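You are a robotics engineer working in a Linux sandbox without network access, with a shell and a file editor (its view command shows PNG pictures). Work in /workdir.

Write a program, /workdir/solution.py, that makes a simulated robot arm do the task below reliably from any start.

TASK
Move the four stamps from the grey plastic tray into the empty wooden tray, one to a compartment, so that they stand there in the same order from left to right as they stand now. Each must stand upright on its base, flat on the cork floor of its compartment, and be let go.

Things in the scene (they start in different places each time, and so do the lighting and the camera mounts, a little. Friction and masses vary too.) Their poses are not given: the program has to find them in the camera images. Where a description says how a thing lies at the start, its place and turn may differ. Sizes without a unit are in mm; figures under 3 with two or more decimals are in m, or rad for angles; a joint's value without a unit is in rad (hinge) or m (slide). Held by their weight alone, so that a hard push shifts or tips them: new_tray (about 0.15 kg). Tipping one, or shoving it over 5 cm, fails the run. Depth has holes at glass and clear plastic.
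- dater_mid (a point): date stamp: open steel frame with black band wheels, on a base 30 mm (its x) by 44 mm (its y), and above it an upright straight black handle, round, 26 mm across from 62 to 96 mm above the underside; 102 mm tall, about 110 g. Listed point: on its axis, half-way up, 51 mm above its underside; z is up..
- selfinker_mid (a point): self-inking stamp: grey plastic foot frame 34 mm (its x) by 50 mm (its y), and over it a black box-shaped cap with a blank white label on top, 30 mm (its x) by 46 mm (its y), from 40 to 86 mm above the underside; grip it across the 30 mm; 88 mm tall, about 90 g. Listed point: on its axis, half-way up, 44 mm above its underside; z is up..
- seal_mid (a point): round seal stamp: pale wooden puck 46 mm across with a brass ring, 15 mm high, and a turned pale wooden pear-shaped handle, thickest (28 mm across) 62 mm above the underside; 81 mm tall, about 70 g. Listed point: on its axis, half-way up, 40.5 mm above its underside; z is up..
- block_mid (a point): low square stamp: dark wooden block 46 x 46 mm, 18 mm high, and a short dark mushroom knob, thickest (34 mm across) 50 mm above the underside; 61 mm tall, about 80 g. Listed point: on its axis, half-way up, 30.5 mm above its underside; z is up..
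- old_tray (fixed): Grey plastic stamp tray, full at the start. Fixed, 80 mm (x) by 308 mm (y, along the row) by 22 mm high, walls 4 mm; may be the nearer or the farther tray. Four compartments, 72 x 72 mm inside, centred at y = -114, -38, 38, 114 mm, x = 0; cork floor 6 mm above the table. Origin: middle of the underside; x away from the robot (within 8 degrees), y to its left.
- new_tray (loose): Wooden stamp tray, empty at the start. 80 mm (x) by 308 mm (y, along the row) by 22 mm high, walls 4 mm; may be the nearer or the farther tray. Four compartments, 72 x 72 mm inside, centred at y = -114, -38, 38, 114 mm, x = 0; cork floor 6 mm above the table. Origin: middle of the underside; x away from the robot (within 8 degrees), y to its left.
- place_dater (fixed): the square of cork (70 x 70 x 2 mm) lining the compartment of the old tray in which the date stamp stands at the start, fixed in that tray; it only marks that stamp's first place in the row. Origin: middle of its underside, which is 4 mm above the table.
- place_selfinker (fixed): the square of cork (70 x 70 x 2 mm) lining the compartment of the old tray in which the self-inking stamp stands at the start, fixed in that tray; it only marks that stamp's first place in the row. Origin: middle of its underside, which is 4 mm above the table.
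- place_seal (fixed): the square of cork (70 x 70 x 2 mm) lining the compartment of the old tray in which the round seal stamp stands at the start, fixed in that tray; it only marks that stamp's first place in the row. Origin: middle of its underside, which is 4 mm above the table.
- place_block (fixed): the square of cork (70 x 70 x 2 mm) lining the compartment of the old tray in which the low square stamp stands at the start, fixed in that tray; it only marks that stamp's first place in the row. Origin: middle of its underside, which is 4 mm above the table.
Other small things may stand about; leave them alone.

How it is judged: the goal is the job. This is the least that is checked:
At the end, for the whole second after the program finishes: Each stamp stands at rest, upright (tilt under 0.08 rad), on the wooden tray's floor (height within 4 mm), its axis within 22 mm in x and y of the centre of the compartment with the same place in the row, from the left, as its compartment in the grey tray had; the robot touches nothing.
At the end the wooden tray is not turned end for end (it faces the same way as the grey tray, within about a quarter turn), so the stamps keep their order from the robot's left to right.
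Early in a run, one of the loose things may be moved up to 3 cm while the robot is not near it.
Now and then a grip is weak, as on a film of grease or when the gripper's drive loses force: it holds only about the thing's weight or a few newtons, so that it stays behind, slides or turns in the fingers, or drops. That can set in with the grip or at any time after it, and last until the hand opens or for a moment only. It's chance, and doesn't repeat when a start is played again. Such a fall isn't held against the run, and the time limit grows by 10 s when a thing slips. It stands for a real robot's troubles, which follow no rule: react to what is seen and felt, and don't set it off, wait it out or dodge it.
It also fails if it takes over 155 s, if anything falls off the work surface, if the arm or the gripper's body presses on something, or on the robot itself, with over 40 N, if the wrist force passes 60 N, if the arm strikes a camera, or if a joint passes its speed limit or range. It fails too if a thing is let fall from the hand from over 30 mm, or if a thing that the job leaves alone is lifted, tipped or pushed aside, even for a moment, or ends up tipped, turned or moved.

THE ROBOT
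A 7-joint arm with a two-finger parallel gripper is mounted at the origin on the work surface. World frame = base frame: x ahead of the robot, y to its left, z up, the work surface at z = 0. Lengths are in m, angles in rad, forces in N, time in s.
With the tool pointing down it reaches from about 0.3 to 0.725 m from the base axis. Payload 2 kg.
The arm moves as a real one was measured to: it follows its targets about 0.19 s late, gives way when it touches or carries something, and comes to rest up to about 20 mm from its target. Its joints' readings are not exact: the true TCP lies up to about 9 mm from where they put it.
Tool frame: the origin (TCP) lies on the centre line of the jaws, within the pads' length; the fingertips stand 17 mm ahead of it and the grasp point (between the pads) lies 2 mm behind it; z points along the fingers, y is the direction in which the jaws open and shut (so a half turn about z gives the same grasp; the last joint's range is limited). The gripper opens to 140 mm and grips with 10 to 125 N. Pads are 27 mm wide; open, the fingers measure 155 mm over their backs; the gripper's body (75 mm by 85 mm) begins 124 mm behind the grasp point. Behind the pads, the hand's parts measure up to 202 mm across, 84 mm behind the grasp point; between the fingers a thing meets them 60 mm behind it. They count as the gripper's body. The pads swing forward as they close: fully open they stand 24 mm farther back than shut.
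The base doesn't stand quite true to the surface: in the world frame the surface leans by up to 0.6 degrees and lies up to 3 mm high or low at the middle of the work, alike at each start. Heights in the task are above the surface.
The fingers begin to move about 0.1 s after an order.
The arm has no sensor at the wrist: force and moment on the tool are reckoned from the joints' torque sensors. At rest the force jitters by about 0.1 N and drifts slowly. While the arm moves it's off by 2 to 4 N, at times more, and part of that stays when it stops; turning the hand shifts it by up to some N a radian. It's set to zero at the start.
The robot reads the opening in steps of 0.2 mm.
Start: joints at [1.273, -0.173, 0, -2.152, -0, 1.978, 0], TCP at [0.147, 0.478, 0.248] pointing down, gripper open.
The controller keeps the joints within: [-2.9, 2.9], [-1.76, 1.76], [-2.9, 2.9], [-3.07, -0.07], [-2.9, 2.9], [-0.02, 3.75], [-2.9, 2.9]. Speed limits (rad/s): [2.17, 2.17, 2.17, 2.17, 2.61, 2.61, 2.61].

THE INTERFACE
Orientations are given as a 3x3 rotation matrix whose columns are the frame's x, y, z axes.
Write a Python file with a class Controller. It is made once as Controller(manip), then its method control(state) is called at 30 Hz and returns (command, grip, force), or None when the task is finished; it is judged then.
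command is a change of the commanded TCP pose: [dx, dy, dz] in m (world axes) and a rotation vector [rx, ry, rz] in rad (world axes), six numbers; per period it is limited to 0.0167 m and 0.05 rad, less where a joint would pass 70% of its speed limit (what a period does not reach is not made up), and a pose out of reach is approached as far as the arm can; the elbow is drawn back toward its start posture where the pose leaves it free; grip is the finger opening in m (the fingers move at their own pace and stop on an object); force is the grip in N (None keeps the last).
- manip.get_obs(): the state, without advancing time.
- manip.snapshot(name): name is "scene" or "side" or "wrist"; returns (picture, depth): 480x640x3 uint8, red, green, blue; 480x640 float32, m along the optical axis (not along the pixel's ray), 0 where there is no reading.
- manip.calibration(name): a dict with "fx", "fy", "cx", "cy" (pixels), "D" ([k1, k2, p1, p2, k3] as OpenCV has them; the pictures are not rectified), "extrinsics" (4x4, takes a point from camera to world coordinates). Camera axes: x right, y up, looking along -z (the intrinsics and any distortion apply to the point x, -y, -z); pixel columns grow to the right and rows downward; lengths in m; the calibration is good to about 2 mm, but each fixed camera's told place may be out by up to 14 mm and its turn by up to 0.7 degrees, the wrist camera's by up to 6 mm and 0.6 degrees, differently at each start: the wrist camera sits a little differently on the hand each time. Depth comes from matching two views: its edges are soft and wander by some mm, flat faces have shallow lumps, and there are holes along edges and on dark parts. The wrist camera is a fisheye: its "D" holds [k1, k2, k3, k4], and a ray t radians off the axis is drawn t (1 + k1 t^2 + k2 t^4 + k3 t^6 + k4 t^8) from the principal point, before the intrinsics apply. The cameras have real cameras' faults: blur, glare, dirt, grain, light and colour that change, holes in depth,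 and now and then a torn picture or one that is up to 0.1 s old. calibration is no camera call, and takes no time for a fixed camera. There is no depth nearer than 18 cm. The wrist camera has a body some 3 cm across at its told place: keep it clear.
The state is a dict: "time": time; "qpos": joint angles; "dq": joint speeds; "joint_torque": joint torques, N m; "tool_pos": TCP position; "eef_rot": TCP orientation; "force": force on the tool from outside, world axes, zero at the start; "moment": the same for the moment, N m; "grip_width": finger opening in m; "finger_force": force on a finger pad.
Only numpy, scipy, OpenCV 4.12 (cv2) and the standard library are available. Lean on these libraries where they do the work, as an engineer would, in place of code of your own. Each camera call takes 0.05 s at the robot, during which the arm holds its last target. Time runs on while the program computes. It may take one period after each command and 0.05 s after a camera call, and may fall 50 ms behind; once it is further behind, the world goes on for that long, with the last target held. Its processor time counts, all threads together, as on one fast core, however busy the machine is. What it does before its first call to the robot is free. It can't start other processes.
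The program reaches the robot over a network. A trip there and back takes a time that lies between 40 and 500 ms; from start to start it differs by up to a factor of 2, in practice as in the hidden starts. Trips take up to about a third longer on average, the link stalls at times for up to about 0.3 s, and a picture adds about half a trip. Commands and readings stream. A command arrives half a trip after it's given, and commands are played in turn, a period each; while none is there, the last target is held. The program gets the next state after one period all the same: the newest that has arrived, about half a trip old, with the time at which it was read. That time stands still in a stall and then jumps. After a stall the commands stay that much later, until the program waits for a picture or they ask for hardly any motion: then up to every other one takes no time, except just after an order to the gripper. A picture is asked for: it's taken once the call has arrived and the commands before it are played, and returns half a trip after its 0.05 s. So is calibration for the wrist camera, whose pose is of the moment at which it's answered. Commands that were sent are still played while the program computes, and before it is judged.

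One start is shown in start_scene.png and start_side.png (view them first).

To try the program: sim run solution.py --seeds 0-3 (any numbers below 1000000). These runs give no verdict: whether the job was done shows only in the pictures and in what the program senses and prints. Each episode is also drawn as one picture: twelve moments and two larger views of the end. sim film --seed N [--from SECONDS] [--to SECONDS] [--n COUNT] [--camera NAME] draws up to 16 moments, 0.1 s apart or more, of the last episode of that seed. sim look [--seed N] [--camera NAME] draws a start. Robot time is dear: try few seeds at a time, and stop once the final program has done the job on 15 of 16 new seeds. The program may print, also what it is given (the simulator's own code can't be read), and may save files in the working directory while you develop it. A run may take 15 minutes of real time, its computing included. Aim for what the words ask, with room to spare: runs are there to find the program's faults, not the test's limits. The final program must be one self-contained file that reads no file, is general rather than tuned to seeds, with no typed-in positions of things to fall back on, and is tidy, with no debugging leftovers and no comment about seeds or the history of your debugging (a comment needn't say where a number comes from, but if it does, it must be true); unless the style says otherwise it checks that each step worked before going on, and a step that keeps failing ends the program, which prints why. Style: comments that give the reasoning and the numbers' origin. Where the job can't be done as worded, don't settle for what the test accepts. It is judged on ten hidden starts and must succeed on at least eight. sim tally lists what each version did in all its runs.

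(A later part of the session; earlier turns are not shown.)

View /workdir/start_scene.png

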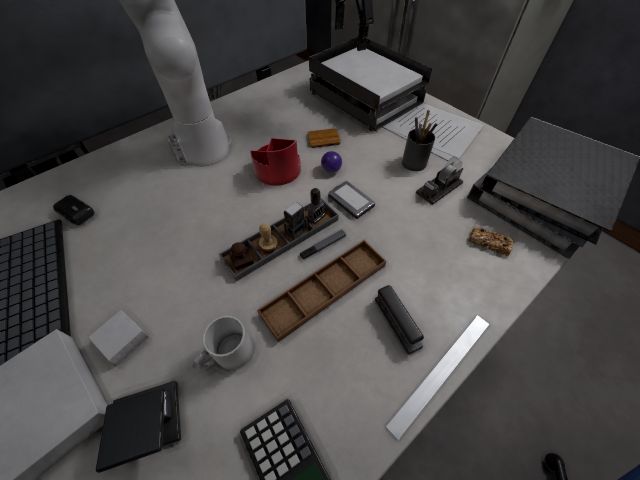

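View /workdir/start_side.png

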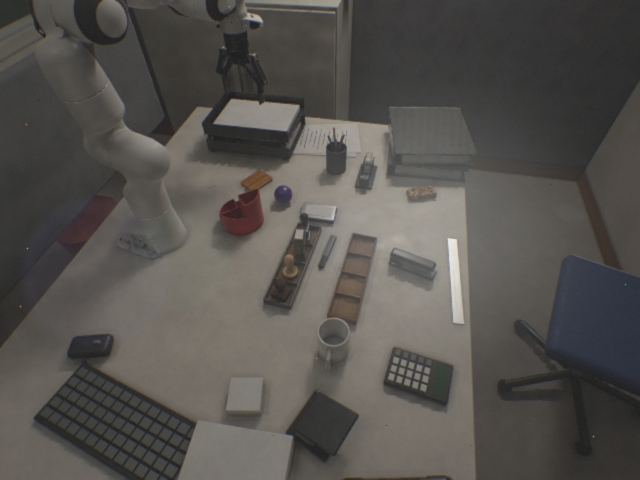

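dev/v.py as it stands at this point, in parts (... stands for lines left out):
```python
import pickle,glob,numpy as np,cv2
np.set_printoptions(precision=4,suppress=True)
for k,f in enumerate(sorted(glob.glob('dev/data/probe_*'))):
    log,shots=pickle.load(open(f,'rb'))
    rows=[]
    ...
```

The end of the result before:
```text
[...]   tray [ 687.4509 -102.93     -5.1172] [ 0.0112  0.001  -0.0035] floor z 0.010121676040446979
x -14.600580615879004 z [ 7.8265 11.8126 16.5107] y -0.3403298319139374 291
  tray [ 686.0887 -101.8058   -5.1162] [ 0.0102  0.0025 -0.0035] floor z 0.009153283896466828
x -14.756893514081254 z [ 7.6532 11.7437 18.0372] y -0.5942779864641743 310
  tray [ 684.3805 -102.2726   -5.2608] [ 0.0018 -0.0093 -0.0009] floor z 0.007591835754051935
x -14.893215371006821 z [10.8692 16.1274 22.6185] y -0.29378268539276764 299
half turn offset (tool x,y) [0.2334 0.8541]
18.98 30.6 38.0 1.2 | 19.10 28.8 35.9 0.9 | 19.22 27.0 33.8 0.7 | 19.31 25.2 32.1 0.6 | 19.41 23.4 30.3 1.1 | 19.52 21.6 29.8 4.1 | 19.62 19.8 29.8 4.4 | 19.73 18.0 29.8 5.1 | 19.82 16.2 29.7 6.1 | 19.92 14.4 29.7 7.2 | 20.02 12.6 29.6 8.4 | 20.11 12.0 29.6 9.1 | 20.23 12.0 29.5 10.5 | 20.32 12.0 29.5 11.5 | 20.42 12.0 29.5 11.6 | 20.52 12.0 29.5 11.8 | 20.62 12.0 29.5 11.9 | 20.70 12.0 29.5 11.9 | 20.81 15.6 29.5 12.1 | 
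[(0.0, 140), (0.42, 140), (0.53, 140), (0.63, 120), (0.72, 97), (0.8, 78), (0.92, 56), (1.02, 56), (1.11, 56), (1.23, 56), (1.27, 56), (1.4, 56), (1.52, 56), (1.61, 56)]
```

```bash
cd /workdir; cat > solution.py <<'E'
"""Move four stamps from the grey tray to the wooden one, keeping their order.

The fixed cameras only find the trays and the clutter roughly. Everything that needs millimetres
is measured with the wrist camera just before it is used, after that camera has been calibrated
against the fingers, so the errors of its mount and of the joint readings largely cancel.

Each stamp goes through the same steps: find it, plan a grip and a way to stand it up, grip, see
how it hangs in the hand, carry it, see hand and tray again, lower it by feel, let go, and see
where it stands. A stamp that slips out is simply found again, standing or lying, and goes
through the same steps.

Poses are 4x4 matrices. Outside the class Arm they are in "table coordinates": the world's x and
y, and the height above the table as the last wrist picture showed it. Units are m, rad, N and s,
except in the shape tables, which are in mm.
"""
from collections import deque
from itertools import product

import cv2
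import numpy as np
from scipy import ndimage
from scipy.optimize import least_squares, linear_sum_assignment
from scipy.spatial import cKDTree
from scipy.spatial.transform import Rotation

MM = 0.001
PERIOD = 1 / 30

# The trays, from the task. Compartments are listed from the robot's left to its right.
TRAY_HALF = np.array([0.040, 0.154])
SLOT_Y = np.array([0.114, 0.038, -0.038, -0.114])
SLOT_HALF = 0.036
FLOOR = 0.006
RIM = 0.022

# The ground that is mapped: the arm's reach, and room for the hand to lean out beyond it.
MAP_LOW = np.array([0.10, -0.60])
MAP_SIZE = np.array([0.90, 1.20])
MAP_CELL = 0.003
MAP_SHAPE = tuple(np.round(MAP_SIZE / MAP_CELL).astype(int))

GRIP_FORCE = 40.0     # some 40 times a stamp's weight
READY_OPENING = 0.056  # 11 mm or more to each side of a handle, and no wider than a compartment
LOOK_HEIGHT = 0.15    # the fingertips pass 25 mm over the tallest stamp
SURVEY_HEIGHT = 0.23  # from here the wrist camera sees a whole tray
CARRY_GAP = 0.025     # about as far as a stamp can slide before it leaves the pads
ATTEMPTS = 5          # grips per stamp before giving up


class StepFailed(Exception):
    """A step did not work; looking again and retrying may help."""


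class Dropped(StepFailed):
    """The fingers no longer hold the stamp."""


# ---------------------------------------------------------------------------------- geometry

def pose(position=(0, 0, 0), rotvec=(0, 0, 0)):
    matrix = np.eye(4)
    matrix[:3, :3] = Rotation.from_rotvec(rotvec).as_matrix()
    matrix[:3, 3] = position
    return matrix


def out_of(frame, points):
    return points @ frame[:3, :3].T + frame[:3, 3]


def into(frame, points):
    return (points - frame[:3, 3]) @ frame[:3, :3]


def offset(end, start):
    """The shift and the rotation vector, in world axes, that take start to end."""
    turn = Rotation.from_matrix(end[:3, :3] @ start[:3, :3].T).as_rotvec()
    return np.r_[end[:3, 3] - start[:3, 3], turn]


def displaced(start, change):
    end = pose(start[:3, 3] + change[:3], change[3:])
    end[:3, :3] = end[:3, :3] @ start[:3, :3]
    return end


def raised(frame, height):
    return pose((0, 0, height)) @ frame


def between(start, end, shift=0.02, turn=0.12):
    """Poses along the straight move from start to end, at most shift and turn apart."""
    change = offset(end, start)
    count = 1 + int(max(np.linalg.norm(change[:3]) / shift, np.linalg.norm(change[3:]) / turn))
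    return [displaced(start, change * share) for share in np.linspace(0, 1, count + 1)]


def tilt(frame):
    """The angle between a frame's z axis and straight up."""
    return np.arccos(np.clip(frame[2, 2], -1, 1))


def yaw(frame):
    return np.arctan2(frame[1, 0], frame[0, 0])


def box_distance(points, low, high):
    """Signed distance to a box, negative inside."""
    beyond = np.maximum(np.asarray(low) - points, points - np.asarray(high))
    return np.linalg.norm(np.maximum(beyond, 0), axis=-1) + np.minimum(beyond.max(-1), 0)


def thinned(points, count):
    return points[np.linspace(0, len(points) - 1, min(count, len(points))).astype(int)]


def map_cells(points):
    cells = ((points[..., :2] - MAP_LOW) / MAP_CELL).astype(int)
    cells = np.clip(cells, 0, np.array(MAP_SHAPE) - 1)
    return cells[..., 0], cells[..., 1]


def height_map(points):
    """The highest point in each cell, spread over 6 mm as a margin for errors of measurement."""
    heights = np.zeros(MAP_SHAPE, np.float32)
    np.maximum.at(heights, map_cells(points), points[:, 2].astype(np.float32))
    return cv2.dilate(heights, cv2.getStructuringElement(cv2.MORPH_ELLIPSE, (5, 5)))


def clearance(points, heights):
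    """How far the points could sink before one meets the height map; negative if one is in it."""
    return np.min(points[..., 2] - heights[map_cells(points)])


# ---------------------------------------------------------------------------------- the hand

# The hand pointing down with its jaws along the world's x, that is across the row of stamps.
HAND_DOWN = pose(rotvec=np.array([1, 1, 0]) * np.pi / np.sqrt(2))
PAD_HALF_WIDTH = 0.0135


def hand_boxes(opening):
    """Boxes (low corner, high corner) around the hand, in the tool frame.

    Pads, knuckles and body follow the task's figures and the camera its told place; the finger
    links and the arm's last link are estimates from the pictures.
    """
    half = opening / 2 / MM
    knuckles = min(half + 50, 101)
    boxes = [((-20, -knuckles, -140), (20, knuckles, -58)),
             ((-40, -45, -230), (40, 45, -124)),
             ((-108, -14, -231), (-40, 36, -181)),
             ((-55, -55, -390), (55, 55, -230))]
    for reach, thickness, back, front in ((13.5, 8, -22, 16), (18, 24, -58, -22)):
        boxes.append(((-reach, half, back), (reach, half + thickness, front)))
        boxes.append(((-reach, -half - thickness, back), (reach, -half, front)))
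    return np.array(boxes) * MM


def hand_points(opening):
    """Points that fill the hand's boxes, densest in the small ones, which go nearest to things."""
    shares = np.array(list(product(np.linspace(0, 1, 6), repeat=3)))
    return np.vstack([low + shares * (high - low) for low, high in hand_boxes(opening)])


# ---------------------------------------------------------------------------------- the stamps

class Stamp:
    """A stamp's shape, as a table of signed distances, and what is believed about it.

    Its frame has the origin in the middle of the underside and z along the handle.
    """
    GRID_LOW = np.array([-45, -45, -15])
    GRID_SIZE = np.array([90, 90, 132])

    def __init__(self, name, height, grip_height, widths, boxes=(), outline=None):
        """All in mm. widths: the handle's, along x and y; boxes: (x size, y size, bottom, top);
        outline: (height, radius) pairs of the turned parts."""
        self.name = name
        self.height = height * MM
        self.grip_point = np.array([0, 0, grip_height * MM])
        self.widths = np.array(widths) * MM
        self.round_handle = outline is not None
        self.pose = None
        self.slot = None
        self.attempts = 0

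        x, y, z = np.meshgrid(*(np.arange(n) + low + 0.5 for n, low
                                in zip(self.GRID_SIZE, self.GRID_LOW)), indexing="ij")
        solid = np.zeros(x.shape, bool)
        for size_x, size_y, bottom, top in boxes:
            solid |= (abs(x) < size_x / 2) & (abs(y) < size_y / 2) & (z > bottom) & (z < top)
        if outline:
            solid |= np.hypot(x, y) < np.interp(z, *zip(*outline), left=0, right=0)
        distance = np.where(solid, 0.5 - ndimage.distance_transform_edt(solid),
                            ndimage.distance_transform_edt(~solid) - 0.5)
        normals = np.stack(np.gradient(ndimage.gaussian_filter(distance, 1.0)), -1)
        self.field = np.concatenate([normals, distance[..., None] * MM], -1).astype(np.float32)
        skin = np.random.default_rng(0).permutation(np.argwhere(solid & (distance > -1)))[:1500]
        self.surface = (skin + self.GRID_LOW + 0.5) * MM
        self.surface_normals = normals[tuple(skin.T)]

    def distance(self, points):
        """Signed distances to the surface, and its normals, for points in the stamp's frame."""
        index = np.clip((points / MM - self.GRID_LOW).astype(int), 0, self.GRID_SIZE - 1)
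        entry = self.field[index[..., 0], index[..., 1], index[..., 2]]
        rest = points - (index + self.GRID_LOW + 0.5) * MM
        return entry[..., 3] + (entry[..., :3] * rest).sum(-1), entry[..., :3]

    def align(self, points, guesses, freedom):
        """Pull many guessed poses onto the points at once (Gauss-Newton, outliers weighted down).

        freedom: how far a guess may be out, in shift and in turn about the grip point, along the
        stamp's axes. It holds still whatever the points leave open, such as the seal's turn.
        Returns the poses and, for each, the share of the points that lie on it.
        """
        poses = np.array(guesses)
        moved = np.zeros((len(poses), 6))
        stiffness = 1 / np.square(freedom)
        # Neighbouring readings err together, so the cloud counts as only 60 points good to 1 mm.
        trust = 60 / len(points) / MM ** 2
        for scale in np.geomspace(8 * MM, 1.5 * MM, 14):
            local = (points - poses[:, None, :3, 3]) @ poses[:, :3, :3]
            distance, normals = self.distance(local)
            slopes = np.concatenate([normals, np.cross(local - self.grip_point, normals)], -1)
            weights = trust / (1 + (distance / scale) ** 2) ** 2
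            weighted = (slopes * weights[..., None]).transpose(0, 2, 1)
            step = np.linalg.solve(weighted @ slopes + np.diag(stiffness), weighted
                                   @ distance[..., None] - (stiffness * moved)[..., None])[..., 0]
            moved += step
            update = np.tile(np.eye(4), (len(poses), 1, 1))
            update[:, :3, :3] = Rotation.from_rotvec(step[:, 3:]).as_matrix()
            update[:, :3, 3] = step[:, :3] + self.grip_point - update[:, :3, :3] @ self.grip_point
            poses = poses @ update
        return poses, np.exp(-0.5 * (distance / (2 * MM)) ** 2).mean(1)

    def fit(self, view, points, guesses, freedom):
        """The pose that best explains the points, and its score: 1 at best, 0 for no match."""
        if len(points) < 40:
            return None, 0.0
        poses, shares = self.align(thinned(points, 120), guesses, freedom)
        poses, shares = self.align(thinned(points, 500), poses[np.argsort(-shares)[:12]], freedom)
        # A pose loses for each part of it that the camera sees through or that is in the table.
        bodies = [out_of(candidate, self.surface[:300]) for candidate in poses]
        scores = shares - [view.seen_through(body) + 2 * np.mean(body[:, 2] < -4 * MM)
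                           for body in bodies]
        return poses[np.argmax(scores)], max(scores.max(), 0.0)

    def fit_standing(self, view, points, place):
        """Fit the stamp as standing within a compartment's width of the pose place."""
        points = points[np.abs(into(place, points)[:, :2]).max(1) < SLOT_HALF + 4 * MM]
        if len(points) == 0:
            return None, 0.0
        head = points[points[:, 2] > np.percentile(points[:, 2], 97) - 0.012]
        guesses = [pose((*np.median(head[:, :2], 0), place[2, 3]), (0, 0, yaw(place) + turn))
                   for turn in np.radians(np.arange(-90, 90, 22.5))]
        return self.fit(view, points, guesses, (0.01, 0.01, 0.002, 0.01, 0.01, 0.3))

    def fit_anyhow(self, view, points):
        """Fit the stamp in any attitude to the thickest cluster among the points."""
        if len(points) == 0:
            return None, 0.0
        sample = thinned(points, 600)
        centre = sample[np.argmax(cKDTree(sample).query_ball_point(sample, 0.03, return_length=True))]
        for _ in range(3):
            cluster = points[np.linalg.norm(points - centre, axis=1) < 0.7 * self.height]
            centre = cluster.mean(0)
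        sight = view.camera[:3, 3] - centre
        guesses = []
        for angles in product(range(0, 360, 30), (15, 45, 75, 100), range(0, 180, 45)):
            guess = pose(rotvec=Rotation.from_euler("ZYZ", angles, degrees=True).as_rotvec())
            # Put the middle of the faces that the camera would see onto the middle of the cluster.
            facing = np.maximum(self.surface_normals @ guess[:3, :3].T @ sight, 0)
            guess[:3, 3] = centre - guess[:3, :3] @ np.average(self.surface, 0, facing)
            guesses.append(guess)
        return self.fit(view, cluster, guesses, (0.02, 0.02, 0.02, 0.4, 0.4, 0.5))

    def fit_held(self, view, points, expected):
        """Fit the stamp in the hand, where it can slide down and swing about the jaws' axis."""
        pivot = out_of(expected, self.grip_point)
        points = points[(abs(into(view.tool, points)[:, 1]) < 0.036)
                        & (np.linalg.norm(points - pivot, axis=1) < self.height)]
        guesses = [pose(pivot - (0, 0, slide), swing * view.tool[:3, 1]) @ pose(-pivot) @ expected
                   for slide in (0, 0.01, 0.02) for swing in np.radians(np.arange(-90, 91, 15))]
        return self.fit(view, points, guesses, (0.004, 0.004, 0.006, 0.08, 0.08, 0.1))


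def make_stamps():
    """Main sizes are the task's; the dater's frame and the necks are read off depth pictures.

    The grip heights put the thickest part of each handle well inside the pads.
    """
    return [
        Stamp("date stamp", 102, 82, (26, 26), boxes=[(30, 44, 0, 7), (22, 42, 0, 47)],
              outline=[(47, 9), (55, 9), (62, 13), (96, 13), (100, 11), (102, 7)]),
        Stamp("self-inking stamp", 88, 72, (30, 46),
              boxes=[(34, 50, 0, 6), (26, 48, 0, 40), (30, 46, 40, 86), (26, 42, 40, 88)]),
        Stamp("seal", 81, 60, (28, 28),
              outline=[(0, 23), (15, 23), (15.1, 10), (24, 7), (36, 8), (50, 12), (62, 14),
                       (70, 13), (77, 9), (81, 3)]),
        Stamp("block stamp", 61, 48, (34, 34), boxes=[(46, 46, 0, 18)],
              outline=[(18, 11), (26, 8), (36, 9), (44, 15), (50, 17), (56, 14), (60, 8), (61, 3)]),
    ]


# ---------------------------------------------------------------------------------- the trays

def slot_pose(tray, slot):
    """The pose of a stamp that stands square in the middle of a compartment."""
    return tray @ pose((0, SLOT_Y[slot], FLOOR))


def tray_distance(points):
    """Signed distance to the tray for points in its frame: a box less the nearest compartment."""
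    within = points.copy()
    within[:, 1] -= SLOT_Y[np.argmin(abs(points[:, 1:2] - SLOT_Y), axis=1)]
    hollow = box_distance(within, (-SLOT_HALF, -SLOT_HALF, FLOOR), (SLOT_HALF, SLOT_HALF, 1))
    return np.maximum(box_distance(points, (*-TRAY_HALF, -RIM), (*TRAY_HALF, RIM)), -hollow)


def over_tray(tray, points, margin=0.0):
    return (abs(into(tray, points)[:, :2]) < TRAY_HALF + margin).all(1)


def rim_points():
    grid = np.mgrid[-0.039:0.04:0.002, -0.153:0.154:0.002].reshape(2, -1).T
    points = np.c_[grid, np.full(len(grid), RIM)]
    return points[tray_distance(points) < 0.1 * MM]


def tray_templates():
    """For each turn that is searched, weights for the map's table, floor and wall cells."""
    cells = np.mgrid[-25:26, -58:59].transpose(1, 2, 0)
    grid = np.c_[cells.reshape(-1, 2) * MAP_CELL, np.full(cells[..., 0].size, (FLOOR + RIM) / 2)]
    templates = {}
    for turn in np.radians(np.arange(-14, 15, 2)):  # the task's 8 degrees, and room for a shove
        local = into(pose(rotvec=(0, 0, turn)), grid)
        distance = tray_distance(local)
        inside = (abs(local[:, :2]) < TRAY_HALF).all(1)
        masks = (distance < MM, inside & (distance > 3 * MM),
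                 ~inside & (distance > 3 * MM) & (distance < 12 * MM))
        wall, floor, border = (m.reshape(cells.shape[:2]) / m.sum() for m in masks)
        templates[turn] = (border / 2 - wall - floor, floor - wall / 2 - border,
                           wall - floor / 2 - border / 2)
    return templates


TRAY_RIM = rim_points()
TRAY_TEMPLATES = tray_templates()


def search_tray(points, allowed):
    """The best match for a tray whose centre is in an allowed map cell: (pose, score).

    Trays score 0.45 to 2 in the pictures I tried, and other things 0.2 at most.
    """
    rows, columns = np.nonzero(allowed)
    window = np.s_[max(rows.min() - 25, 0):rows.max() + 26,
                   max(columns.min() - 58, 0):columns.max() + 59]
    cells = np.ravel_multi_index(map_cells(points), MAP_SHAPE)
    total = np.maximum(np.bincount(cells, minlength=allowed.size), 1)
    layer = np.digitize(points[:, 2], (FLOOR / 2, FLOOR + 4 * MM, RIM + 4 * MM))
    shares = [(np.bincount(cells, layer == k, allowed.size) / total)
              .reshape(MAP_SHAPE)[window].astype(np.float32) for k in range(3)]
    best, best_score = None, -np.inf
    for turn, weights in TRAY_TEMPLATES.items():
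        scores = sum(cv2.filter2D(share, -1, weight, borderType=cv2.BORDER_CONSTANT)
                     for share, weight in zip(shares, weights))
        _, score, _, (column, row) = cv2.minMaxLoc(scores, allowed[window].astype(np.uint8))
        if score > best_score:
            cell = np.array([row + window[0].start, column + window[1].start])
            best, best_score = pose((*MAP_LOW + (cell + 0.5) * MAP_CELL, 0), (0, 0, turn)), score
    return best, best_score


def refine_tray(points, tray):
    """Fit the tray's walls to the points near them."""
    def placed(x):
        return pose((x[0], x[1], 0), (0, 0, x[2]))

    points = points[(points[:, 2] > FLOOR + 6 * MM) & (points[:, 2] < RIM + 4 * MM)]
    for gate in (8 * MM, 4 * MM):
        near = thinned(points[abs(tray_distance(into(tray, points))) < gate], 800)
        if len(near) < 100:
            break
        tray = placed(least_squares(lambda x: tray_distance(into(placed(x), near)),
                                    (*tray[:2, 3], yaw(tray)), loss="cauchy", f_scale=MM,
                                    x_scale=(MM, MM, 0.01), ftol=1e-4).x)
    return tray


MAP_POINTS = (np.indices(MAP_SHAPE).transpose(1, 2, 0) + 0.5) * MAP_CELL + MAP_LOW


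def track_tray(points, tray):
    """The tray's pose in a new picture, or None if too little of it shows.

    The search covers the 3 cm by which it may have been moved, but less than half the pitch of
    the compartments, so it cannot mistake one for the next.
    """
    points = points[over_tray(tray, points, 0.06)]
    found, score = search_tray(points, np.linalg.norm(MAP_POINTS - tray[:2, 3], axis=2) < 0.037)
    return refine_tray(points, found) if score > 0.3 else None


# ---------------------------------------------------------------------------------- the cameras

class Lens:
    """A camera's intrinsics, with each pixel's ray scaled to a depth of 1."""

    def __init__(self, calibration):
        c = calibration
        self.matrix = np.array([[c["fx"], 0, c["cx"]], [0, c["fy"], c["cy"]], [0, 0, 1.0]])
        self.distortion = np.array(c["D"], float)
        self.model = cv2.fisheye if len(self.distortion) == 4 else cv2
        pixels = np.indices((480, 640), float)[::-1].reshape(2, -1).T.copy()
        flat = self.model.undistortPoints(pixels[:, None], self.matrix, self.distortion)[:, 0]
        self.rays = np.c_[flat[:, 0], -flat[:, 1], -np.ones(len(flat))].reshape(480, 640, 3)

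    def cloud(self, depth):
        return self.rays[depth > 0] * depth[depth > 0, None]

    def pixels(self, points):
        """Rows and columns at which points in the camera's frame are drawn."""
        drawn, _ = self.model.projectPoints((points * (1, -1, -1))[None], np.zeros(3), np.zeros(3),
                                            self.matrix, self.distortion)
        columns, rows = np.clip(np.round(drawn.reshape(-1, 2)), 0, (639, 479)).astype(int).T
        return rows, columns


def fit_table(points):
    """The table's plane as z = plane . (x, y, 1), by RANSAC.

    Glare can wipe out much of the table's depth and leave the trays' floors as the best-filled
    plane, so points below a candidate count against it.
    """
    reach = np.hypot(points[:, 0], points[:, 1])
    points = thinned(points[(abs(points[:, 2]) < 0.045) & (reach > 0.3) & (reach < 0.75)
                            & (abs(points[:, 1]) < 0.35)], 3000)
    if len(points) < 500:
        raise StepFailed("the picture shows no table")
    ground = np.c_[points[:, :2], np.ones(len(points))]
    triples = np.random.default_rng(0).integers(len(points), size=(120, 3))
    planes = (np.linalg.pinv(ground[triples]) @ points[triples, 2:])[..., 0]
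    above = points[:, 2] - planes @ ground.T
    plane = planes[np.argmax((abs(above) < 2 * MM).sum(1) - 2 * (above < -4 * MM).sum(1))]
    for _ in range(3):
        on_it = abs(points[:, 2] - ground @ plane) < 2.5 * MM
        plane = np.linalg.lstsq(ground[on_it], points[on_it, 2], rcond=None)[0]
    return plane


class View:
    """One depth picture as points in table coordinates, without those on the hand."""

    def __init__(self, lens, picture, depth, camera, tool, opening):
        self.lens, self.picture, self.depth = lens, picture, depth
        points = out_of(camera, lens.cloud(depth))
        self.plane = fit_table(points)
        self.level = np.eye(4)
        self.level[2] -= (self.plane[0], self.plane[1], 0, self.plane[2])
        self.camera = camera
        self.tool = raised(tool, -self.plane @ (*tool[:2, 3], 1))
        points = out_of(self.level, points)

        # Above 0.2 m and around the base there is only the arm.
        keep = ((abs(points[:, :2] - MAP_LOW - MAP_SIZE / 2) < MAP_SIZE / 2).all(1)
                & (points[:, 2] > -0.01) & (points[:, 2] < 0.2 + (tool[2, 3] < 0.23) * 0.06)
                & (np.hypot(points[:, 0], points[:, 1]) > 0.2))
        close = np.flatnonzero(keep & (np.linalg.norm(points - self.tool[:3, 3], axis=1) < 0.12))
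        local = into(self.tool, points[close])
        for low, high in hand_boxes(opening):
            keep[close[((local > low - 3 * MM) & (local < high + 3 * MM)).all(1)]] = False
        self.points = points[keep]

        # Soft edges string false points along the rays behind tall things; the depth jumps there.
        jump = cv2.morphologyEx(depth, cv2.MORPH_GRADIENT, np.ones((3, 3)))
        self.sure_points = points[keep & (jump < 0.025 * depth)[depth > 0]]

    def in_camera(self, points):
        return into(self.camera, out_of(np.linalg.inv(self.level), points))

    def seen_through(self, points):
        """The share of the points that lie where the camera sees empty space."""
        local = self.in_camera(points)
        rows, columns = self.lens.pixels(local)
        # The nearest reading around each pixel, since edges wander by some mm.
        nearest = np.min([self.depth[np.clip(rows + i, 0, 479), np.clip(columns + j, 0, 639)]
                          for i, j in product((-2, 0, 2), repeat=2)], axis=0)
        return np.mean(nearest > -local[:, 2] + 8 * MM)


def mount_error(points, opening):
    """How far the pads are seen from where they are, from points in the tool frame.

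    The camera looks along the pads' narrow sides: these give x, their outer edges give y, and
    their ends give z. The soft edge eats into the ends: the points' 97th percentile lies 8 mm
    ahead of the TCP at the ready opening, as found by touching a tray's floor.
    """
    points = points[(abs(points[:, 0] + PAD_HALF_WIDTH) < 0.012) & (abs(points[:, 2]) < 0.035)
                    & (abs(abs(points[:, 1]) - opening / 2) < 0.02)]
    if len(points) < 80:
        raise StepFailed("the wrist camera does not see the pads")
    face = np.median(points[:, 0])
    sides = points[abs(points[:, 0] - face) < 1.2 * MM]
    end = np.percentile(sides[:, 2], 97)
    tips = sides[sides[:, 2] > end - 0.02, 1]
    error = np.array([face + PAD_HALF_WIDTH, np.percentile(tips, (3, 97)).mean(), end - 8 * MM])
    if min((tips > 0).sum(), (tips < 0).sum()) < 15 or abs(error).max() > 0.012:
        raise StepFailed("the wrist camera's view of the pads makes no sense")
    return error


# ---------------------------------------------------------------------------------- the arm

class Kinematics:
    """Predicts the joints' path, to rule out moves that the arm cannot make.

    The links are a Franka Panda's (published a, d, alpha), which fit this arm's readings.
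    """
    LINKS = [(0, 0.333, 0), (0, 0, -1), (0, 0.316, 1), (0.0825, 0, 1), (-0.0825, 0.384, -1),
             (0, 0, 1), (0.088, 0, 1)]  # alpha in quarter turns
    LOW = np.array([-2.9, -1.76, -2.9, -3.07, -2.9, -0.02, -2.9]) + 0.1
    HIGH = np.array([2.9, 1.76, 2.9, -0.45, 2.9, 3.75, 2.9]) - 0.1  # the elbow is straight at -0.47

    def __init__(self, joints, tool):
        self.links = [pose(rotvec=(alpha * np.pi / 2, 0, 0)) @ pose((a, 0, d))
                      for a, d, alpha in self.LINKS]
        self.posture = np.array(joints)
        self.tool = np.linalg.inv(self.frames(joints)[-1]) @ tool

    def frames(self, joints):
        frames, frame = [], np.eye(4)
        for link, c, s in zip(self.links, np.cos(joints), np.sin(joints)):
            frame = frame @ link @ np.array([[c, -s, 0, 0], [s, c, 0, 0], [0, 0, 1, 0], [0, 0, 0, 1]])
            frames.append(frame)
        return np.array(frames)

    def follow(self, joints, poses):
        """The joints at each of the close-set poses, or None if they run into a limit."""
        path = []
        for goal in poses:
            for _ in range(2):
                frames = self.frames(joints)
                tool, axes = frames[-1] @ self.tool, frames[:, :3, 2]
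                jacobian = np.c_[np.cross(axes, tool[:3, 3] - frames[:, :3, 3]), axes].T
                inverse = np.linalg.solve(jacobian @ jacobian.T + 1e-4 * np.eye(6), jacobian).T
                error = offset(goal, tool)
                # As the arm's controller does, draw the elbow back to the start posture.
                pull = 0.05 * (self.posture - joints)
                joints = joints + pull + inverse @ (error - jacobian @ pull)
            if (np.linalg.norm(error) > 0.03 or (joints < self.LOW).any()
                    or (joints > self.HIGH).any()):
                return None
            path.append(joints)
        return np.array(path)


class Arm:
    """Motions in world coordinates, written as generators that yield one command a period."""
    LAG = 12         # periods from a command to its reading: the arm's 0.19 s, and the network
    TRIM_GAIN = 1.6  # 1/s; well below the 4/s at which a loop with that lag would oscillate

    def __init__(self, state):
        self.state = state
        self.goal = self.tool
        self.sent = self.tool
        self.recent = deque([self.goal], self.LAG)
        self.trim = np.zeros(6)
        self.read_at = state["time"]
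        self.opening = state["grip_width"]
        self.held_width = None
        self.kinematics = Kinematics(state["qpos"], self.tool)

    @property
    def tool(self):
        matrix = pose(self.state["tool_pos"])
        matrix[:3, :3] = self.state["eef_rot"]
        return matrix

    def tick(self, trim=True):
        """Send one period's command, and check that what is held is still there."""
        if trim and self.state["time"] > self.read_at:
            self.update_trim()
        self.read_at = self.state["time"]
        self.recent.append(self.goal)
        command = offset(displaced(self.goal, self.trim), self.sent)
        command /= max(1, np.linalg.norm(command[:3]) / 0.016, np.linalg.norm(command[3:]) / 0.048)
        self.sent = displaced(self.sent, command)
        yield command, self.opening, GRIP_FORCE
        if self.held_width and self.state["grip_width"] < self.held_width / 2:
            self.held_width = None
            raise Dropped("it slipped out of the fingers")

    def update_trim(self):
        """Integrate away the mm and degrees by which friction and load keep the arm off its goal.

        Error along the direction of travel is only lag, and is left out.
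        """
        error, travel = offset(self.goal, self.tool), offset(self.goal, self.recent[0])
        for part, small, large in ((np.s_[:3], 0.5 * MM, 0.005), (np.s_[3:], 0.004, 0.03)):
            miss, way = error[part], travel[part]
            if np.linalg.norm(way) > small:
                miss = miss - way * (miss @ way) / (way @ way)
            size = np.linalg.norm(miss)
            if size > small:
                self.trim[part] += self.TRIM_GAIN * PERIOD * miss * min(1, large / size)
            self.trim[part] = np.clip(self.trim[part], -5 * large, 5 * large)

    def wait(self, seconds):
        for _ in range(round(seconds / PERIOD)):
            yield from self.tick(trim=False)

    def move(self, end, speed=0.35, acceleration=1.2):
        """Move in a straight line on a smoothstep, whose peak speed is 1.5 times its mean."""
        start = self.goal
        change = offset(end, start)
        length, angle = np.linalg.norm(change[:3]), np.linalg.norm(change[3:])
        seconds = max(1.5 * length / speed, np.sqrt(6 * length / acceleration), 1.5 * angle / 1.2)
        path = self.kinematics.follow(self.state["qpos"], between(start, end, 0.05))
        if path is not None and len(path) > 2:
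            # The controller loses motion above 70% of the joints' 2.17 rad/s; stay below that.
            seconds = max(seconds, 1.5 * abs(np.diff(path[1:], axis=0)).max() * len(path) / 1.3)
        count = max(1, round(seconds / PERIOD))
        for share in np.arange(1, count + 1) / count:
            self.goal = displaced(start, change * share ** 2 * (3 - 2 * share))
            yield from self.tick()

    def settle(self, tolerance):
        """Wait until the arm rests within tolerance of its goal."""
        for period in range(round(2.5 / PERIOD)):
            miss = offset(self.goal, self.tool)
            if (period > 4 and np.linalg.norm(miss[:3]) < tolerance
                    and np.linalg.norm(miss[3:]) < 12 * tolerance
                    and abs(self.state["dq"]).max() < 0.025):
                return
            yield from self.tick()
        if np.linalg.norm(miss[:3]) > tolerance + 4 * MM:
            raise StepFailed("the arm does not reach its goal")

    def lower_to_touch(self, expected):
        """Go straight down until something holds the arm up; expected is the z for that.

        The force reading is off by some N in motion, so a small rise only counts when the arm
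        has also stopped. The arm yields 1 mm to about 0.6 N, so the overrun is harmless.
        """
        unloaded = self.state["force"][2]
        readings = deque(maxlen=6)
        while self.goal[2, 3] > expected - 0.03:
            speed = np.clip(4 * (self.goal[2, 3] - expected), 0.018, 0.04)
            self.goal = raised(self.goal, -speed * PERIOD)
            fresh = self.state["time"] > self.read_at
            if fresh:
                readings.append(self.tool[2, 3])
            behind = self.tool[2, 3] - self.goal[2, 3]
            stopped = len(readings) == 6 and np.ptp(readings) < 0.5 * MM and behind > 8 * MM
            load = self.state["force"][2] - unloaded
            if fresh and (load > 9 or (load > 2.5 and stopped)):
                self.goal = raised(self.goal, max(behind - 4 * MM, 0))
                return
            yield from self.tick(trim=False)
        raise StepFailed("nothing was felt under the stamp")

    def set_fingers(self, opening):
        """Move the fingers at 80 mm/s, a third of their own pace, so that they do not knock."""
        for self.opening in np.linspace(self.opening, opening,
                                        2 + int(abs(opening - self.opening) / 0.08 / PERIOD)):
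            yield from self.tick(trim=False)

    def grip(self, width):
        yield from self.set_fingers(width - 4 * MM)
        self.opening = 0.0
        for period in range(round(1.5 / PERIOD)):
            yield from self.tick(trim=False)
            if period > 8 and self.state["finger_force"] > GRIP_FORCE / 2:
                break
        found, force = self.state["grip_width"], self.state["finger_force"]
        if abs(found - width) > 6 * MM or force < GRIP_FORCE / 4:
            raise StepFailed(f"the grip is {found / MM:.0f} mm wide and has {force:.0f} N")
        self.held_width = found

    def release(self, opening):
        self.held_width = None
        self.opening = min(self.state["grip_width"], opening)
        yield from self.set_fingers(opening)
        for _ in range(round(1.5 / PERIOD)):
            if self.state["grip_width"] > (opening + self.opening) / 2 - 10 * MM:
                return
            yield from self.tick(trim=False)
        raise StepFailed("the fingers do not open")


# ---------------------------------------------------------------------------------- the job

class Controller:
    GOOD_FIT = 0.5

    def __init__(self, manip):
        self.manip = manip
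        self.stamps = make_stamps()
        self.arm = None
        self.lens = None       # of the wrist camera
        self.mount = None      # the wrist camera's pose in the tool frame
        self.table = np.zeros(3)
        self.old_tray = self.new_tray = None
        self.clutter = None    # height map of everything but trays and stamps
        self.job = self.run()

    def control(self, state):
        self.arm = self.arm or Arm(state)
        self.arm.state = state
        return next(self.job, None)

    def say(self, text):
        print(f"{self.arm.state['time']:5.1f} s  {text}")

    def run(self):
        try:
            yield from self.retry(self.find_trays)
            yield from self.retry(self.survey)
            # Begin at the end toward which the wooden tray is offset: the slanting carry then
            # passes over emptied compartments, and arrives over compartments not yet filled.
            waiting = sorted(self.stamps, key=lambda stamp: stamp.slot,
                             reverse=bool(self.new_tray[1, 3] < self.old_tray[1, 3]))
            while waiting:
                for stamp in waiting:
                    yield from self.bring_home(stamp)
                waiting = yield from self.retry(self.inspect)
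            self.say("done: all four stamps stand in the wooden tray")
        except StepFailed as failure:
            self.say(f"giving up: {failure}")

    def retry(self, step):
        for tries_left in (2, 1, 0):
            try:
                return (yield from step())
            except StepFailed as failure:
                if not tries_left:
                    raise
                self.say(f"{failure}; trying again")

    # ------------------------------------------------------------------------------ moving

    def in_world(self, frame):
        return raised(frame, self.table @ (*frame[:2, 3], 1))

    def on_table(self, frame):
        return raised(frame, -self.table @ (*frame[:2, 3], 1))

    def move(self, tool, **limits):
        yield from self.arm.move(self.in_world(tool), **limits)

    def obstacles(self, without=None):
        """Height map of the clutter, the trays and the stamps, but for one."""
        points = [out_of(tray, TRAY_RIM) for tray in (self.old_tray, self.new_tray)]
        points += [out_of(stamp.pose, stamp.surface) for stamp in self.stamps
                   if stamp is not without and stamp.pose is not None]
        return np.maximum(self.clutter, height_map(np.vstack(points)))

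    @staticmethod
    def crossing(start, end, body, heights, gap):
        """Raise start and end until the body, in the tool frame, passes gap over everything."""
        end = raised(end, start[2, 3] - end[2, 3])
        lift = gap - min(clearance(out_of(tool, body), heights) for tool in between(start, end))
        return raised(start, lift), raised(end, lift)

    def travel(self, end):
        """Take the empty hand up if need be, and over to end or to a safe height above it."""
        start = self.on_table(self.arm.goal)
        safe = self.crossing(start, end, hand_points(self.arm.opening), self.obstacles(), 0.015)[0]
        if start[2, 3] < safe[2, 3]:
            yield from self.move(safe)
        yield from self.move(raised(end, max(0, safe[2, 3] - end[2, 3])))

    # ------------------------------------------------------------------------------ seeing

    def wrist_picture(self):
        """(picture, depth, tool pose) with the arm at rest, as a picture may be 0.1 s old."""
        for _ in range(3):
            yield from self.arm.settle(0.012)
            before = self.arm.tool
            picture, depth = self.manip.snapshot("wrist")
            self.arm.state = self.manip.get_obs()
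            if np.linalg.norm(offset(self.arm.tool, before)[:3]) < 3 * MM:
                return picture, depth, self.arm.tool
        raise StepFailed("the arm does not hold still for a picture")

    def make_view(self, picture, depth, tool):
        """Level a wrist picture, and update the table and both trays from it."""
        view = View(self.lens, picture, depth, tool @ self.mount, tool, self.arm.state["grip_width"])
        self.table = view.plane
        old, new = (track_tray(view.points, tray) for tray in (self.old_tray, self.new_tray))
        view.shows_new_tray = new is not None
        self.old_tray = self.old_tray if old is None else old
        self.new_tray = self.new_tray if new is None else new
        return view

    def look(self):
        return self.make_view(*(yield from self.wrist_picture()))

    def go_to_see(self, point, height, ahead=0.07):
        """Bring the camera over a point. It sits 83 mm to the right of the jaws, which hide what
        is under them, so the hand stops to the left of the point."""
        place = np.array([point[0], point[1] + ahead])
        place *= np.clip(np.linalg.norm(place), 0.36, 0.71) / np.linalg.norm(place)
        yield from self.travel(pose((*place, height)) @ HAND_DOWN)

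    def loose_points(self, view, without=None):
        """The points that neither table, trays, clutter nor the stamps (but for one) explain."""
        points = view.points[view.points[:, 2] > 5 * MM]
        points = points[points[:, 2] > self.clutter[map_cells(points)] + 5 * MM]
        for tray in (self.old_tray, self.new_tray):
            points = points[tray_distance(into(tray, points)) > 4 * MM]
        for stamp in self.stamps:
            if stamp is not without and stamp.pose is not None:
                points = points[stamp.distance(into(stamp.pose, points))[0] > 6 * MM]
        return points

    def find_trays(self):
        """Find both trays roughly, and the clutter around them, with a fixed camera."""
        # The wrist camera's told pose is of the moment, so ask for it while the arm stands still.
        if self.lens is None:
            calibration = self.manip.calibration("wrist")
            self.mount = np.linalg.inv(self.arm.tool) @ calibration["extrinsics"]
            self.lens = Lens(calibration)
        yield from self.arm.tick()
        for name in ("scene", "side"):
            calibration = self.manip.calibration(name)
            view = View(Lens(calibration), *self.manip.snapshot(name),
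                        np.array(calibration["extrinsics"]), self.arm.tool, self.arm.opening)
            reach = np.linalg.norm(MAP_POINTS, axis=2)
            allowed = (reach > 0.3) & (reach < 0.75) & (MAP_POINTS[..., 0] > 0.25)
            first, _ = search_tray(view.points, allowed)
            allowed &= (abs(MAP_POINTS - first[:2, 3]) > 1.9 * TRAY_HALF).any(2)
            second, score = search_tray(view.points, allowed)
            if score > 0.25:
                break
        else:
            raise StepFailed("the fixed cameras do not show two trays")
        # The grey tray is the one with things standing in it.
        tall = view.points[view.points[:, 2] > 2 * RIM]
        self.new_tray, self.old_tray = sorted(
            (refine_tray(view.points, tray) for tray in (first, second)),
            key=lambda tray: over_tray(tray, tall).sum())
        self.rough_clutter = into(self.old_tray, self.beside_trays(view.sure_points))
        self.clutter = height_map(view.sure_points)

    def beside_trays(self, points):
        points = points[points[:, 2] > 5 * MM]
        return points[~over_tray(self.old_tray, points, 0.01) & ~over_tray(self.new_tray, points, 0.01)]

    def survey(self):
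        """Calibrate the wrist camera, map the clutter, and tell which stamp stands where."""
        self.arm.opening = READY_OPENING
        yield from self.go_to_see(0.7 * self.old_tray[:3, 3] + 0.3 * self.new_tray[:3, 3],
                                  SURVEY_HEIGHT, ahead=0.11)
        picture, depth, tool = yield from self.wrist_picture()
        error = mount_error(out_of(self.mount, self.lens.cloud(depth)), READY_OPENING)
        self.mount = pose(-error) @ self.mount
        view = self.make_view(picture, depth, tool)
        # The fixed camera's clutter was kept relative to the grey tray, which cancels its error.
        self.clutter = height_map(np.vstack([out_of(self.old_tray, self.rough_clutter),
                                             self.beside_trays(view.sure_points)]))

        points = self.loose_points(view)
        fits = [[stamp.fit_standing(view, points, slot_pose(self.old_tray, slot))
                 for slot in range(4)] for stamp in self.stamps]
        scores = np.array([[score for _, score in row] for row in fits])
        kinds, slots = linear_sum_assignment(scores, maximize=True)
        if scores[kinds, slots].min() < 0.8 * self.GOOD_FIT:
            raise StepFailed("the four stamps are not recognised in the grey tray")
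        for stamp, row, slot in zip(self.stamps, fits, slots):
            stamp.slot, stamp.pose = slot, row[slot][0]
        self.say("from the left: " + ", ".join(self.stamps[k].name for k in np.argsort(slots)))

    def recognise(self, stamp, view):
        """Update the stamp's pose from a view; False if the view does not show it."""
        points = self.loose_points(view, without=stamp)
        tray, slot = min(product((self.old_tray, self.new_tray), range(4)), key=lambda place:
                         np.linalg.norm(slot_pose(*place)[:2, 3] - stamp.pose[:2, 3]))
        found, score = stamp.fit_standing(view, points, slot_pose(tray, slot))
        if score < 1.3 * self.GOOD_FIT or tilt(found) > 0.06:
            near = np.linalg.norm(points[:, :2] - stamp.pose[:2, 3], axis=1) < 0.2
            other, other_score = stamp.fit_anyhow(view, points[near])
            if other_score > score:
                found, score = other, other_score
        if score < self.GOOD_FIT:
            return False
        stamp.pose = found
        return True

    def find(self, stamp):
        """Look for the stamp where it should be, then around there, until it is seen from above."""
        centre = out_of(stamp.pose, stamp.grip_point)
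        for shift in ((0, 0), (0, 0.06), (0.07, -0.04), (-0.07, -0.04), (0, 0.16)):
            target = centre[:2] + shift
            for _ in range(2):
                yield from self.go_to_see(target, LOOK_HEIGHT)
                if not self.recognise(stamp, (yield from self.look())):
                    break
                seen = out_of(stamp.pose, stamp.grip_point)[:2]
                if np.linalg.norm(seen - target) < 0.08:
                    return
                target = seen
        raise StepFailed("it cannot be found")

    def is_home(self, stamp):
        """Flat on the floor and within 12 mm of the middle: about half of what the task allows.

        A stamp with an edge on a wall leans by over 0.3 rad, far more than a fit is out by.
        """
        local = np.linalg.inv(slot_pose(self.new_tray, stamp.slot)) @ stamp.pose
        return abs(local[:2, 3]).max() < 0.012 and abs(local[2, 3]) < 0.004 and tilt(local) < 0.08

    def inspect(self):
        """Look over the whole wooden tray; returns the stamps that are not as they should be."""
        yield from self.go_to_see(self.new_tray[:3, 3], SURVEY_HEIGHT, ahead=0.11)
        view = yield from self.look()
        if not view.shows_new_tray:
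            raise StepFailed("the wooden tray is not seen")
        wrong = []
        for stamp in self.stamps:
            if not (self.recognise(stamp, view) and self.is_home(stamp)):
                yield from self.find(stamp)  # a close look decides
                if not self.is_home(stamp):
                    wrong.append(stamp)
        return wrong

    # ------------------------------------------------------------------------------ planning

    def grips(self, stamp, heights):
        """Yield (tool pose, handle width, opening) for each grip with room, plainest first.

        A standing stamp is taken along its axis. A lying one needs a quarter turn, which is shared
        out: the hand leans one way to take it and the other way to stand it up.
        """
        options = []
        for turn, pitch in product(range(0, 360, 15 if stamp.round_handle else 90),
                                   (0, 20, -20, 35, -35, 50, -50, 62, -62, 75, -75)):
            tool = (stamp.pose @ pose(stamp.grip_point, (0, 0, np.radians(turn))) @ HAND_DOWN
                    @ pose(rotvec=(0, np.radians(pitch), 0)))
            lean, slope = np.pi - tilt(tool), abs(tool[2, 1])
            if lean > np.radians(65) or slope > 0.45:
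                continue
            width = stamp.widths[turn // 90 % 2]
            twist = np.linalg.norm(offset(tool, HAND_DOWN)[3:])
            cost = (lean ** 2 + np.radians(pitch) ** 2 + 2 * slope ** 2 + 0.05 * twist
                    + 0.03 * (turn % 90 > 0) + 20 * (width - stamp.widths[0]))
            options.append((cost, tool, width))
        options.sort(key=lambda option: option[0])
        for room in (0.026, 0.014):
            for _, tool, width in options:
                # A handle lying low is taken up to 11 mm off the middle of the 27 mm pads.
                lift = 3 * MM - clearance(out_of(tool, hand_points(width + room)), heights)
                if lift < 0.011:
                    yield raised(tool, max(lift, 0)), width, width + room

    def reachable(self, joints, waypoints, heights):
        """The joints at the end of the straight moves, or None if the arm cannot make them."""
        poses = [self.in_world(tool) for start, end in zip(waypoints, waypoints[1:])
                 for tool in between(start, end, 0.05, 0.2)]
        path = self.arm.kinematics.follow(joints, poses)
        if path is None:
            return None
        # The wrist's housing, some 7 cm in radius, must clear the things and the robot's base.
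        wrist = self.arm.kinematics.frames(path[-1])[4, :3, 3]
        housing = wrist + np.array(list(product((-0.06, 0, 0.06), (-0.06, 0, 0.06), (-0.08,))))
        if np.linalg.norm(wrist[:2]) < 0.22 or clearance(housing, heights) < 0:
            return None
        return path[-1]

    def plan_carry(self, stamp, start, joints, held, opening, heights):
        """Plan from the tool pose start, with the stamp at held in the tool frame.

        Returns (tray name, compartment, stamp's turn in it), or None. Its own compartment comes
        first; if a leaning hand cannot stand it there, it is stood up in the grey tray for now.
        """
        places = [("new_tray", stamp.slot)] + [("old_tray", slot) for slot in range(4)]
        body = np.vstack([hand_points(opening), out_of(held, stamp.surface[:300])])
        for name, slot in places:
            centre = slot_pose(getattr(self, name), slot)
            if heights[map_cells(centre[:3, 3])] > RIM:
                continue
            options = []
            # Square to the tray leaves the most room, except for the seal, which is round.
            for turn in np.radians(np.arange(0, 360, 15 if stamp.name == "seal" else 90)):
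                tool = centre @ pose(rotvec=(0, 0, turn)) @ np.linalg.inv(held)
                options.append((np.linalg.norm(offset(tool, HAND_DOWN)[3:]), turn, tool))
            for _, turn, tool in sorted(options, key=lambda option: option[0]):
                if clearance(out_of(tool, hand_points(opening)), heights) < 3 * MM:
                    continue
                up, over = self.crossing(start, tool, body, heights, CARRY_GAP)
                there = self.reachable(joints, [start, up, over, tool], heights)
                back = [tool, over, pose(over[:3, 3]) @ HAND_DOWN]
                if there is not None and self.reachable(there, back, heights) is not None:
                    return name, slot, turn
        return None

    def plan_grip(self, stamp, heights):
        """The plainest grip that can be reached and from which the stamp can be stood up."""
        here = self.on_table(self.arm.goal)
        for _, (tool, width, opening) in zip(range(25), self.grips(stamp, heights)):
            above = raised(tool, here[2, 3] - tool[2, 3])
            joints = self.reachable(self.arm.state["qpos"], [here, above, tool], heights)
            held = np.linalg.inv(tool) @ stamp.pose
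            if joints is not None and self.plan_carry(stamp, tool, joints, held, opening, heights):
                return tool, width, opening
        raise StepFailed("there is no way to grip it and stand it up")

    # ------------------------------------------------------------------------------ handling

    def bring_home(self, stamp):
        while True:
            yield from self.find(stamp)
            if self.is_home(stamp):
                miss = into(slot_pose(self.new_tray, stamp.slot), stamp.pose[:3, 3]) / MM
                self.say(f"{stamp.name}: in place, {miss[0]:.0f}, {miss[1]:.0f} mm off the middle")
                return
            stamp.attempts += 1
            if stamp.attempts > ATTEMPTS:
                raise StepFailed(f"the {stamp.name} is not in place after {ATTEMPTS} attempts")
            try:
                yield from self.transfer(stamp)
            except StepFailed as failure:
                self.say(f"{stamp.name}: {failure}")
                if self.arm.held_width:
                    raise
            yield from self.withdraw(stamp)

    def transfer(self, stamp):
        heights = self.obstacles(without=stamp)
        tool, width, opening = self.plan_grip(stamp, heights)
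        origin = stamp.pose
        self.arm.opening = opening
        yield from self.travel(raised(tool, self.on_table(self.arm.goal)[2, 3] - tool[2, 3]))
        yield from self.move(tool, speed=0.15)
        yield from self.arm.settle(1.5 * MM)
        yield from self.arm.grip(width)
        held = np.linalg.inv(self.on_table(self.arm.tool)) @ origin
        held[1, 3] -= out_of(held, stamp.grip_point)[1]  # the jaws have centred it
        try:
            yield from self.carry(stamp, held, origin, opening, heights)
        except Dropped:
            # Look for it under the place where the hand was when the fingers were felt to shut.
            stamp.pose = pose((*(self.arm.tool @ held)[:2, 3], FLOOR))
            raise

    def carry(self, stamp, held, origin, opening, heights):
        """Lift the gripped stamp, take it to its compartment, and set it down there."""
        tool = self.on_table(self.arm.goal)
        gap = clearance(out_of(tool @ held, stamp.surface), np.maximum(heights, RIM))
        yield from self.move(raised(tool, CARRY_GAP - gap), speed=0.12)
        held, slipped = yield from self.check_hold(stamp, held)
        if slipped and tilt(origin) < 0.1:
            # It is safer to take a fresh grip here than to carry it on with a failing one.
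            yield from self.set_down(stamp, origin, held, opening)
            raise StepFailed("it slid in the fingers, so it was put back")

        here = self.on_table(self.arm.goal)
        plan = self.plan_carry(stamp, here, self.arm.state["qpos"], held, opening, heights)
        if plan is None:
            yield from self.set_down(stamp, None, held, opening)
            raise StepFailed("it cannot be stood up from this grip, so it was put back")
        name, slot, turn = plan

        def target():
            return slot_pose(getattr(self, name), slot) @ pose(rotvec=(0, 0, turn))

        body = np.vstack([hand_points(self.arm.held_width), out_of(held, stamp.surface[:300])])
        up, over = self.crossing(here, target() @ np.linalg.inv(held), body, heights, CARRY_GAP)
        if up[2, 3] > here[2, 3] + 5 * MM:
            yield from self.move(up)
        yield from self.move(over, speed=0.2, acceleration=0.6)
        for _ in range(3):
            yield from self.move(raised(target() @ np.linalg.inv(held), RIM - FLOOR + CARRY_GAP),
                                 speed=0.15)
            held, _ = yield from self.check_hold(stamp, held)
            if (yield from self.set_down(stamp, target(), held, opening, insist=True)):
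                return
            self.say(f"{stamp.name}: it touched before it was down")
        raise StepFailed("it will not go down into the compartment")

    def check_hold(self, stamp, held):
        """See the stamp in the hand: (its pose in the tool frame, whether it has slipped)."""
        view = yield from self.look()
        yield from self.arm.tick()
        expected = view.tool @ held
        found, score = stamp.fit_held(view, self.loose_points(view, without=stamp), expected)
        if score < self.GOOD_FIT:
            return held, False
        swing = tilt(np.linalg.inv(expected) @ found)
        slide = np.linalg.norm(found[:3, 3] - expected[:3, 3])
        if swing < 0.1:
            # Seen from above, the base's place is surer than a slight tilt.
            found[:3, :3] = expected[:3, :3]
        return np.linalg.inv(view.tool) @ found, slide > 0.007 or swing > 0.2

    def set_down(self, stamp, target, held, opening, insist=False):
        """Lower the stamp by feel onto target (None: straight down as it hangs), and let go.

        With insist, it is kept and False is returned if it touches well above the floor, as it
        would on a wall, 16 mm up.
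        """
        if target is None:
            target = self.on_table(self.arm.goal) @ held
            target = raised(target, -clearance(out_of(target, stamp.surface), self.obstacles(stamp)))
        tool = target @ np.linalg.inv(held)
        # Line up just over the walls; from there on the joints keep their direction, so friction
        # does not pull the hand aside again.
        yield from self.move(raised(tool, RIM - FLOOR + 6 * MM), speed=0.1)
        yield from self.arm.settle(2 * MM)
        expected = self.in_world(tool)[2, 3]
        yield from self.arm.lower_to_touch(expected)
        if insist and self.arm.tool[2, 3] > expected + 8 * MM:
            return False
        stamp.pose = self.on_table(self.arm.tool) @ held
        yield from self.arm.release(opening)
        return True

    def withdraw(self, stamp):
        """Take the empty hand straight up, clear of the stamp however that has come to rest."""
        here = self.on_table(self.arm.goal)
        yield from self.move(raised(here, max(LOOK_HEIGHT - here[2, 3], 0)), speed=0.2)
        self.arm.opening = READY_OPENING
E
cat > dev/wrap.py <<'E'
import pickle,time,os
exec(open('/workdir/solution.py').read())
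Base=Controller
class Proxy:
    def __init__(s,m,o): s.m=m; s.o=o; s.shots=[]; s.cal={}
    def get_obs(s): return s.m.get_obs()
    def calibration(s,n): s.cal[n]=s.m.calibration(n); return s.cal[n]
    def snapshot(s,n):
        im,d=s.m.snapshot(n); c=s.o
        s.shots.append(dict(name=n,im=im,d=d,st=s.m.get_obs(),mount=c.mount,old=c.old_tray,new=c.new_tray,poses=[x.pose for x in c.stamps],held=c.arm.held_width)); return im,d
FITS=[]
def logged(name):
    f=getattr(Stamp,name)
    def g(self,view,points,*a):
        r=f(self,view,points,*a); c=CUR[0]
        FITS.append((name,self.name,len(c.manip.shots)-1,points,a,r))
        if self.pose is not None and r[0] is not None:
            x=''
            if name=='fit_held': x=' d=%s swing %.2f'%(np.round((r[0][:3,3]-a[0][:3,3])*1e3,1),tilt(np.linalg.inv(a[0])@r[0]))
            if name!='fit_standing' or r[1]<.7 or VERB: c.say('   #%d %s %s %.2f %s tilt %.2f yaw %.0f%s'%(len(c.manip.shots)-1,name,self.name,r[1],np.round(r[0][:3,3]*1e3),tilt(r[0]),np.degrees(yaw(r[0])),x))
        return r
    setattr(Stamp,name,g)
VERB=os.path.exists('/workdir/dev/verb')
for n in('fit_standing','fit_anyhow','fit_held'): logged(n)
CUR=[None]
_l=Arm.lower_to_touch
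def l(self,e):
    yield from _l(self,e)
    if VERB or abs(self.tool[2,3]-e)>.003: CUR[0].say('   touch dz %.1f lateral %s'%((self.tool[2,3]-e)*1e3,np.round(offset(self.tool,self.goal)[:2]*1e3,1)))
Arm.lower_to_touch=l
class Controller(Base):
    def __init__(s,m):
        super().__init__(Proxy(m,s)); s.log=[]; CUR[0]=s; FITS.clear()
    def control(s,st):
        try: r=super().control(st)
        except Exception:
            import traceback; traceback.print_exc(file=__import__('sys').stdout); r=None
        s.log.append((dict(st),s.arm.goal,s.arm.trim.copy(),s.arm.opening,s.arm.held_width))
        if r is None:
            f='/workdir/dev/data/r%d.pkl'%(time.time()*100%1e8); print(f)
            pickle.dump(dict(log=s.log,shots=s.manip.shots,cal=s.manip.cal,fits=FITS,clutter=s.clutter),open(f,'wb'))
        return r
E
cd dev; touch verb; cat > t1.py <<'E'
import sys,time; sys.path.insert(0,'..')
from lib import pickle,glob
from solution import *
np.set_printoptions(precision=3,suppress=True,linewidth=160)
t=time.time(); S=make_stamps(); print('init',time.time()-t)
for f in sorted(glob.glob('data/probe_*')):
    log,shots=pickle.load(open(f,'rb'))
    def T(o): m=pose(o['tool_pos']); m[:3,:3]=o['eef_rot']; return m
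    K=Kinematics(log[0][0]['qpos'],T(log[0][0])); print(K.tool[:3,3],max(np.linalg.norm(offset(K.frames(l[0]['qpos'])[-1]@K.tool,T(l[0]))) for l in log[::20]))
    n,im,d,c,o,st=shots[0]; t=time.time(); v=View(Lens(c),im,d,c['extrinsics'],T(o),.14)
    reach = np.linalg.norm(MAP_POINTS, axis=2); allowed = (reach > 0.3) & (reach < 0.75) & (MAP_POINTS[..., 0] > 0.25)
    a,s1=search_tray(v.points,allowed); allowed &= (abs(MAP_POINTS - a[:2, 3]) > 1.9 * TRAY_HALF).any(2); b,s2=search_tray(v.points,allowed); print(s1,s2,time.time()-t)
    n,im,d,c,o,st=shots[3]; L=Lens(c); t=time.time(); v=View(L,im,d,c['extrinsics'],T(o),o['grip_width']); t1=time.time(); b=track_tray(v.points,b); print('view',t1-t,time.time()-t1)
    P=v.points; P=P[(P[:,2]>.005)]; P=P[tray_distance(into(b,P))>.004]
    t=time.time(); print(np.array([[s.fit_standing(v,P,slot_pose(b,k))[1] for k in range(4)] for s in S]),time.time()-t)
E
python3 t1.py
```

```text
init 0.9229366779327393
[-0.    -0.     0.334] 3.445868185354797e-15
1.6441084146499634 0.6273122429847717 0.41529393196105957
view 0.03074955940246582 0.07978129386901855
[[0.854 0.254 0.305 0.316]
 [0.313 0.    0.193 0.75 ]
 [0.09  0.371 0.84  0.318]
 [0.093 0.794 0.449 0.093]] 0.2781696319580078
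[ 0.    -0.     0.334] 3.5308284146891664e-15
1.1081974506378174 0.948712944984436 0.4185655117034912
view 0.028075456619262695 0.0887608528137207
[[0.339 0.407 0.879 0.389]
 [0.246 0.106 0.489 0.758]
 [0.832 0.494 0.204 0.358]
 [0.458 0.823 0.133 0.114]] 0.2696239948272705
[ 0.    -0.     0.334] 3.299007003759301e-15
1.5639724731445312 0.7073270678520203 0.3936018943786621
view 0.02401590347290039 0.08787703514099121
[[0.371 0.273 0.311 0.831]
 [0.093 0.754 0.2   0.348]
 [0.412 0.371 0.86  0.139]
 [0.832 0.521 0.457 0.165]] 0.27493762969970703
```

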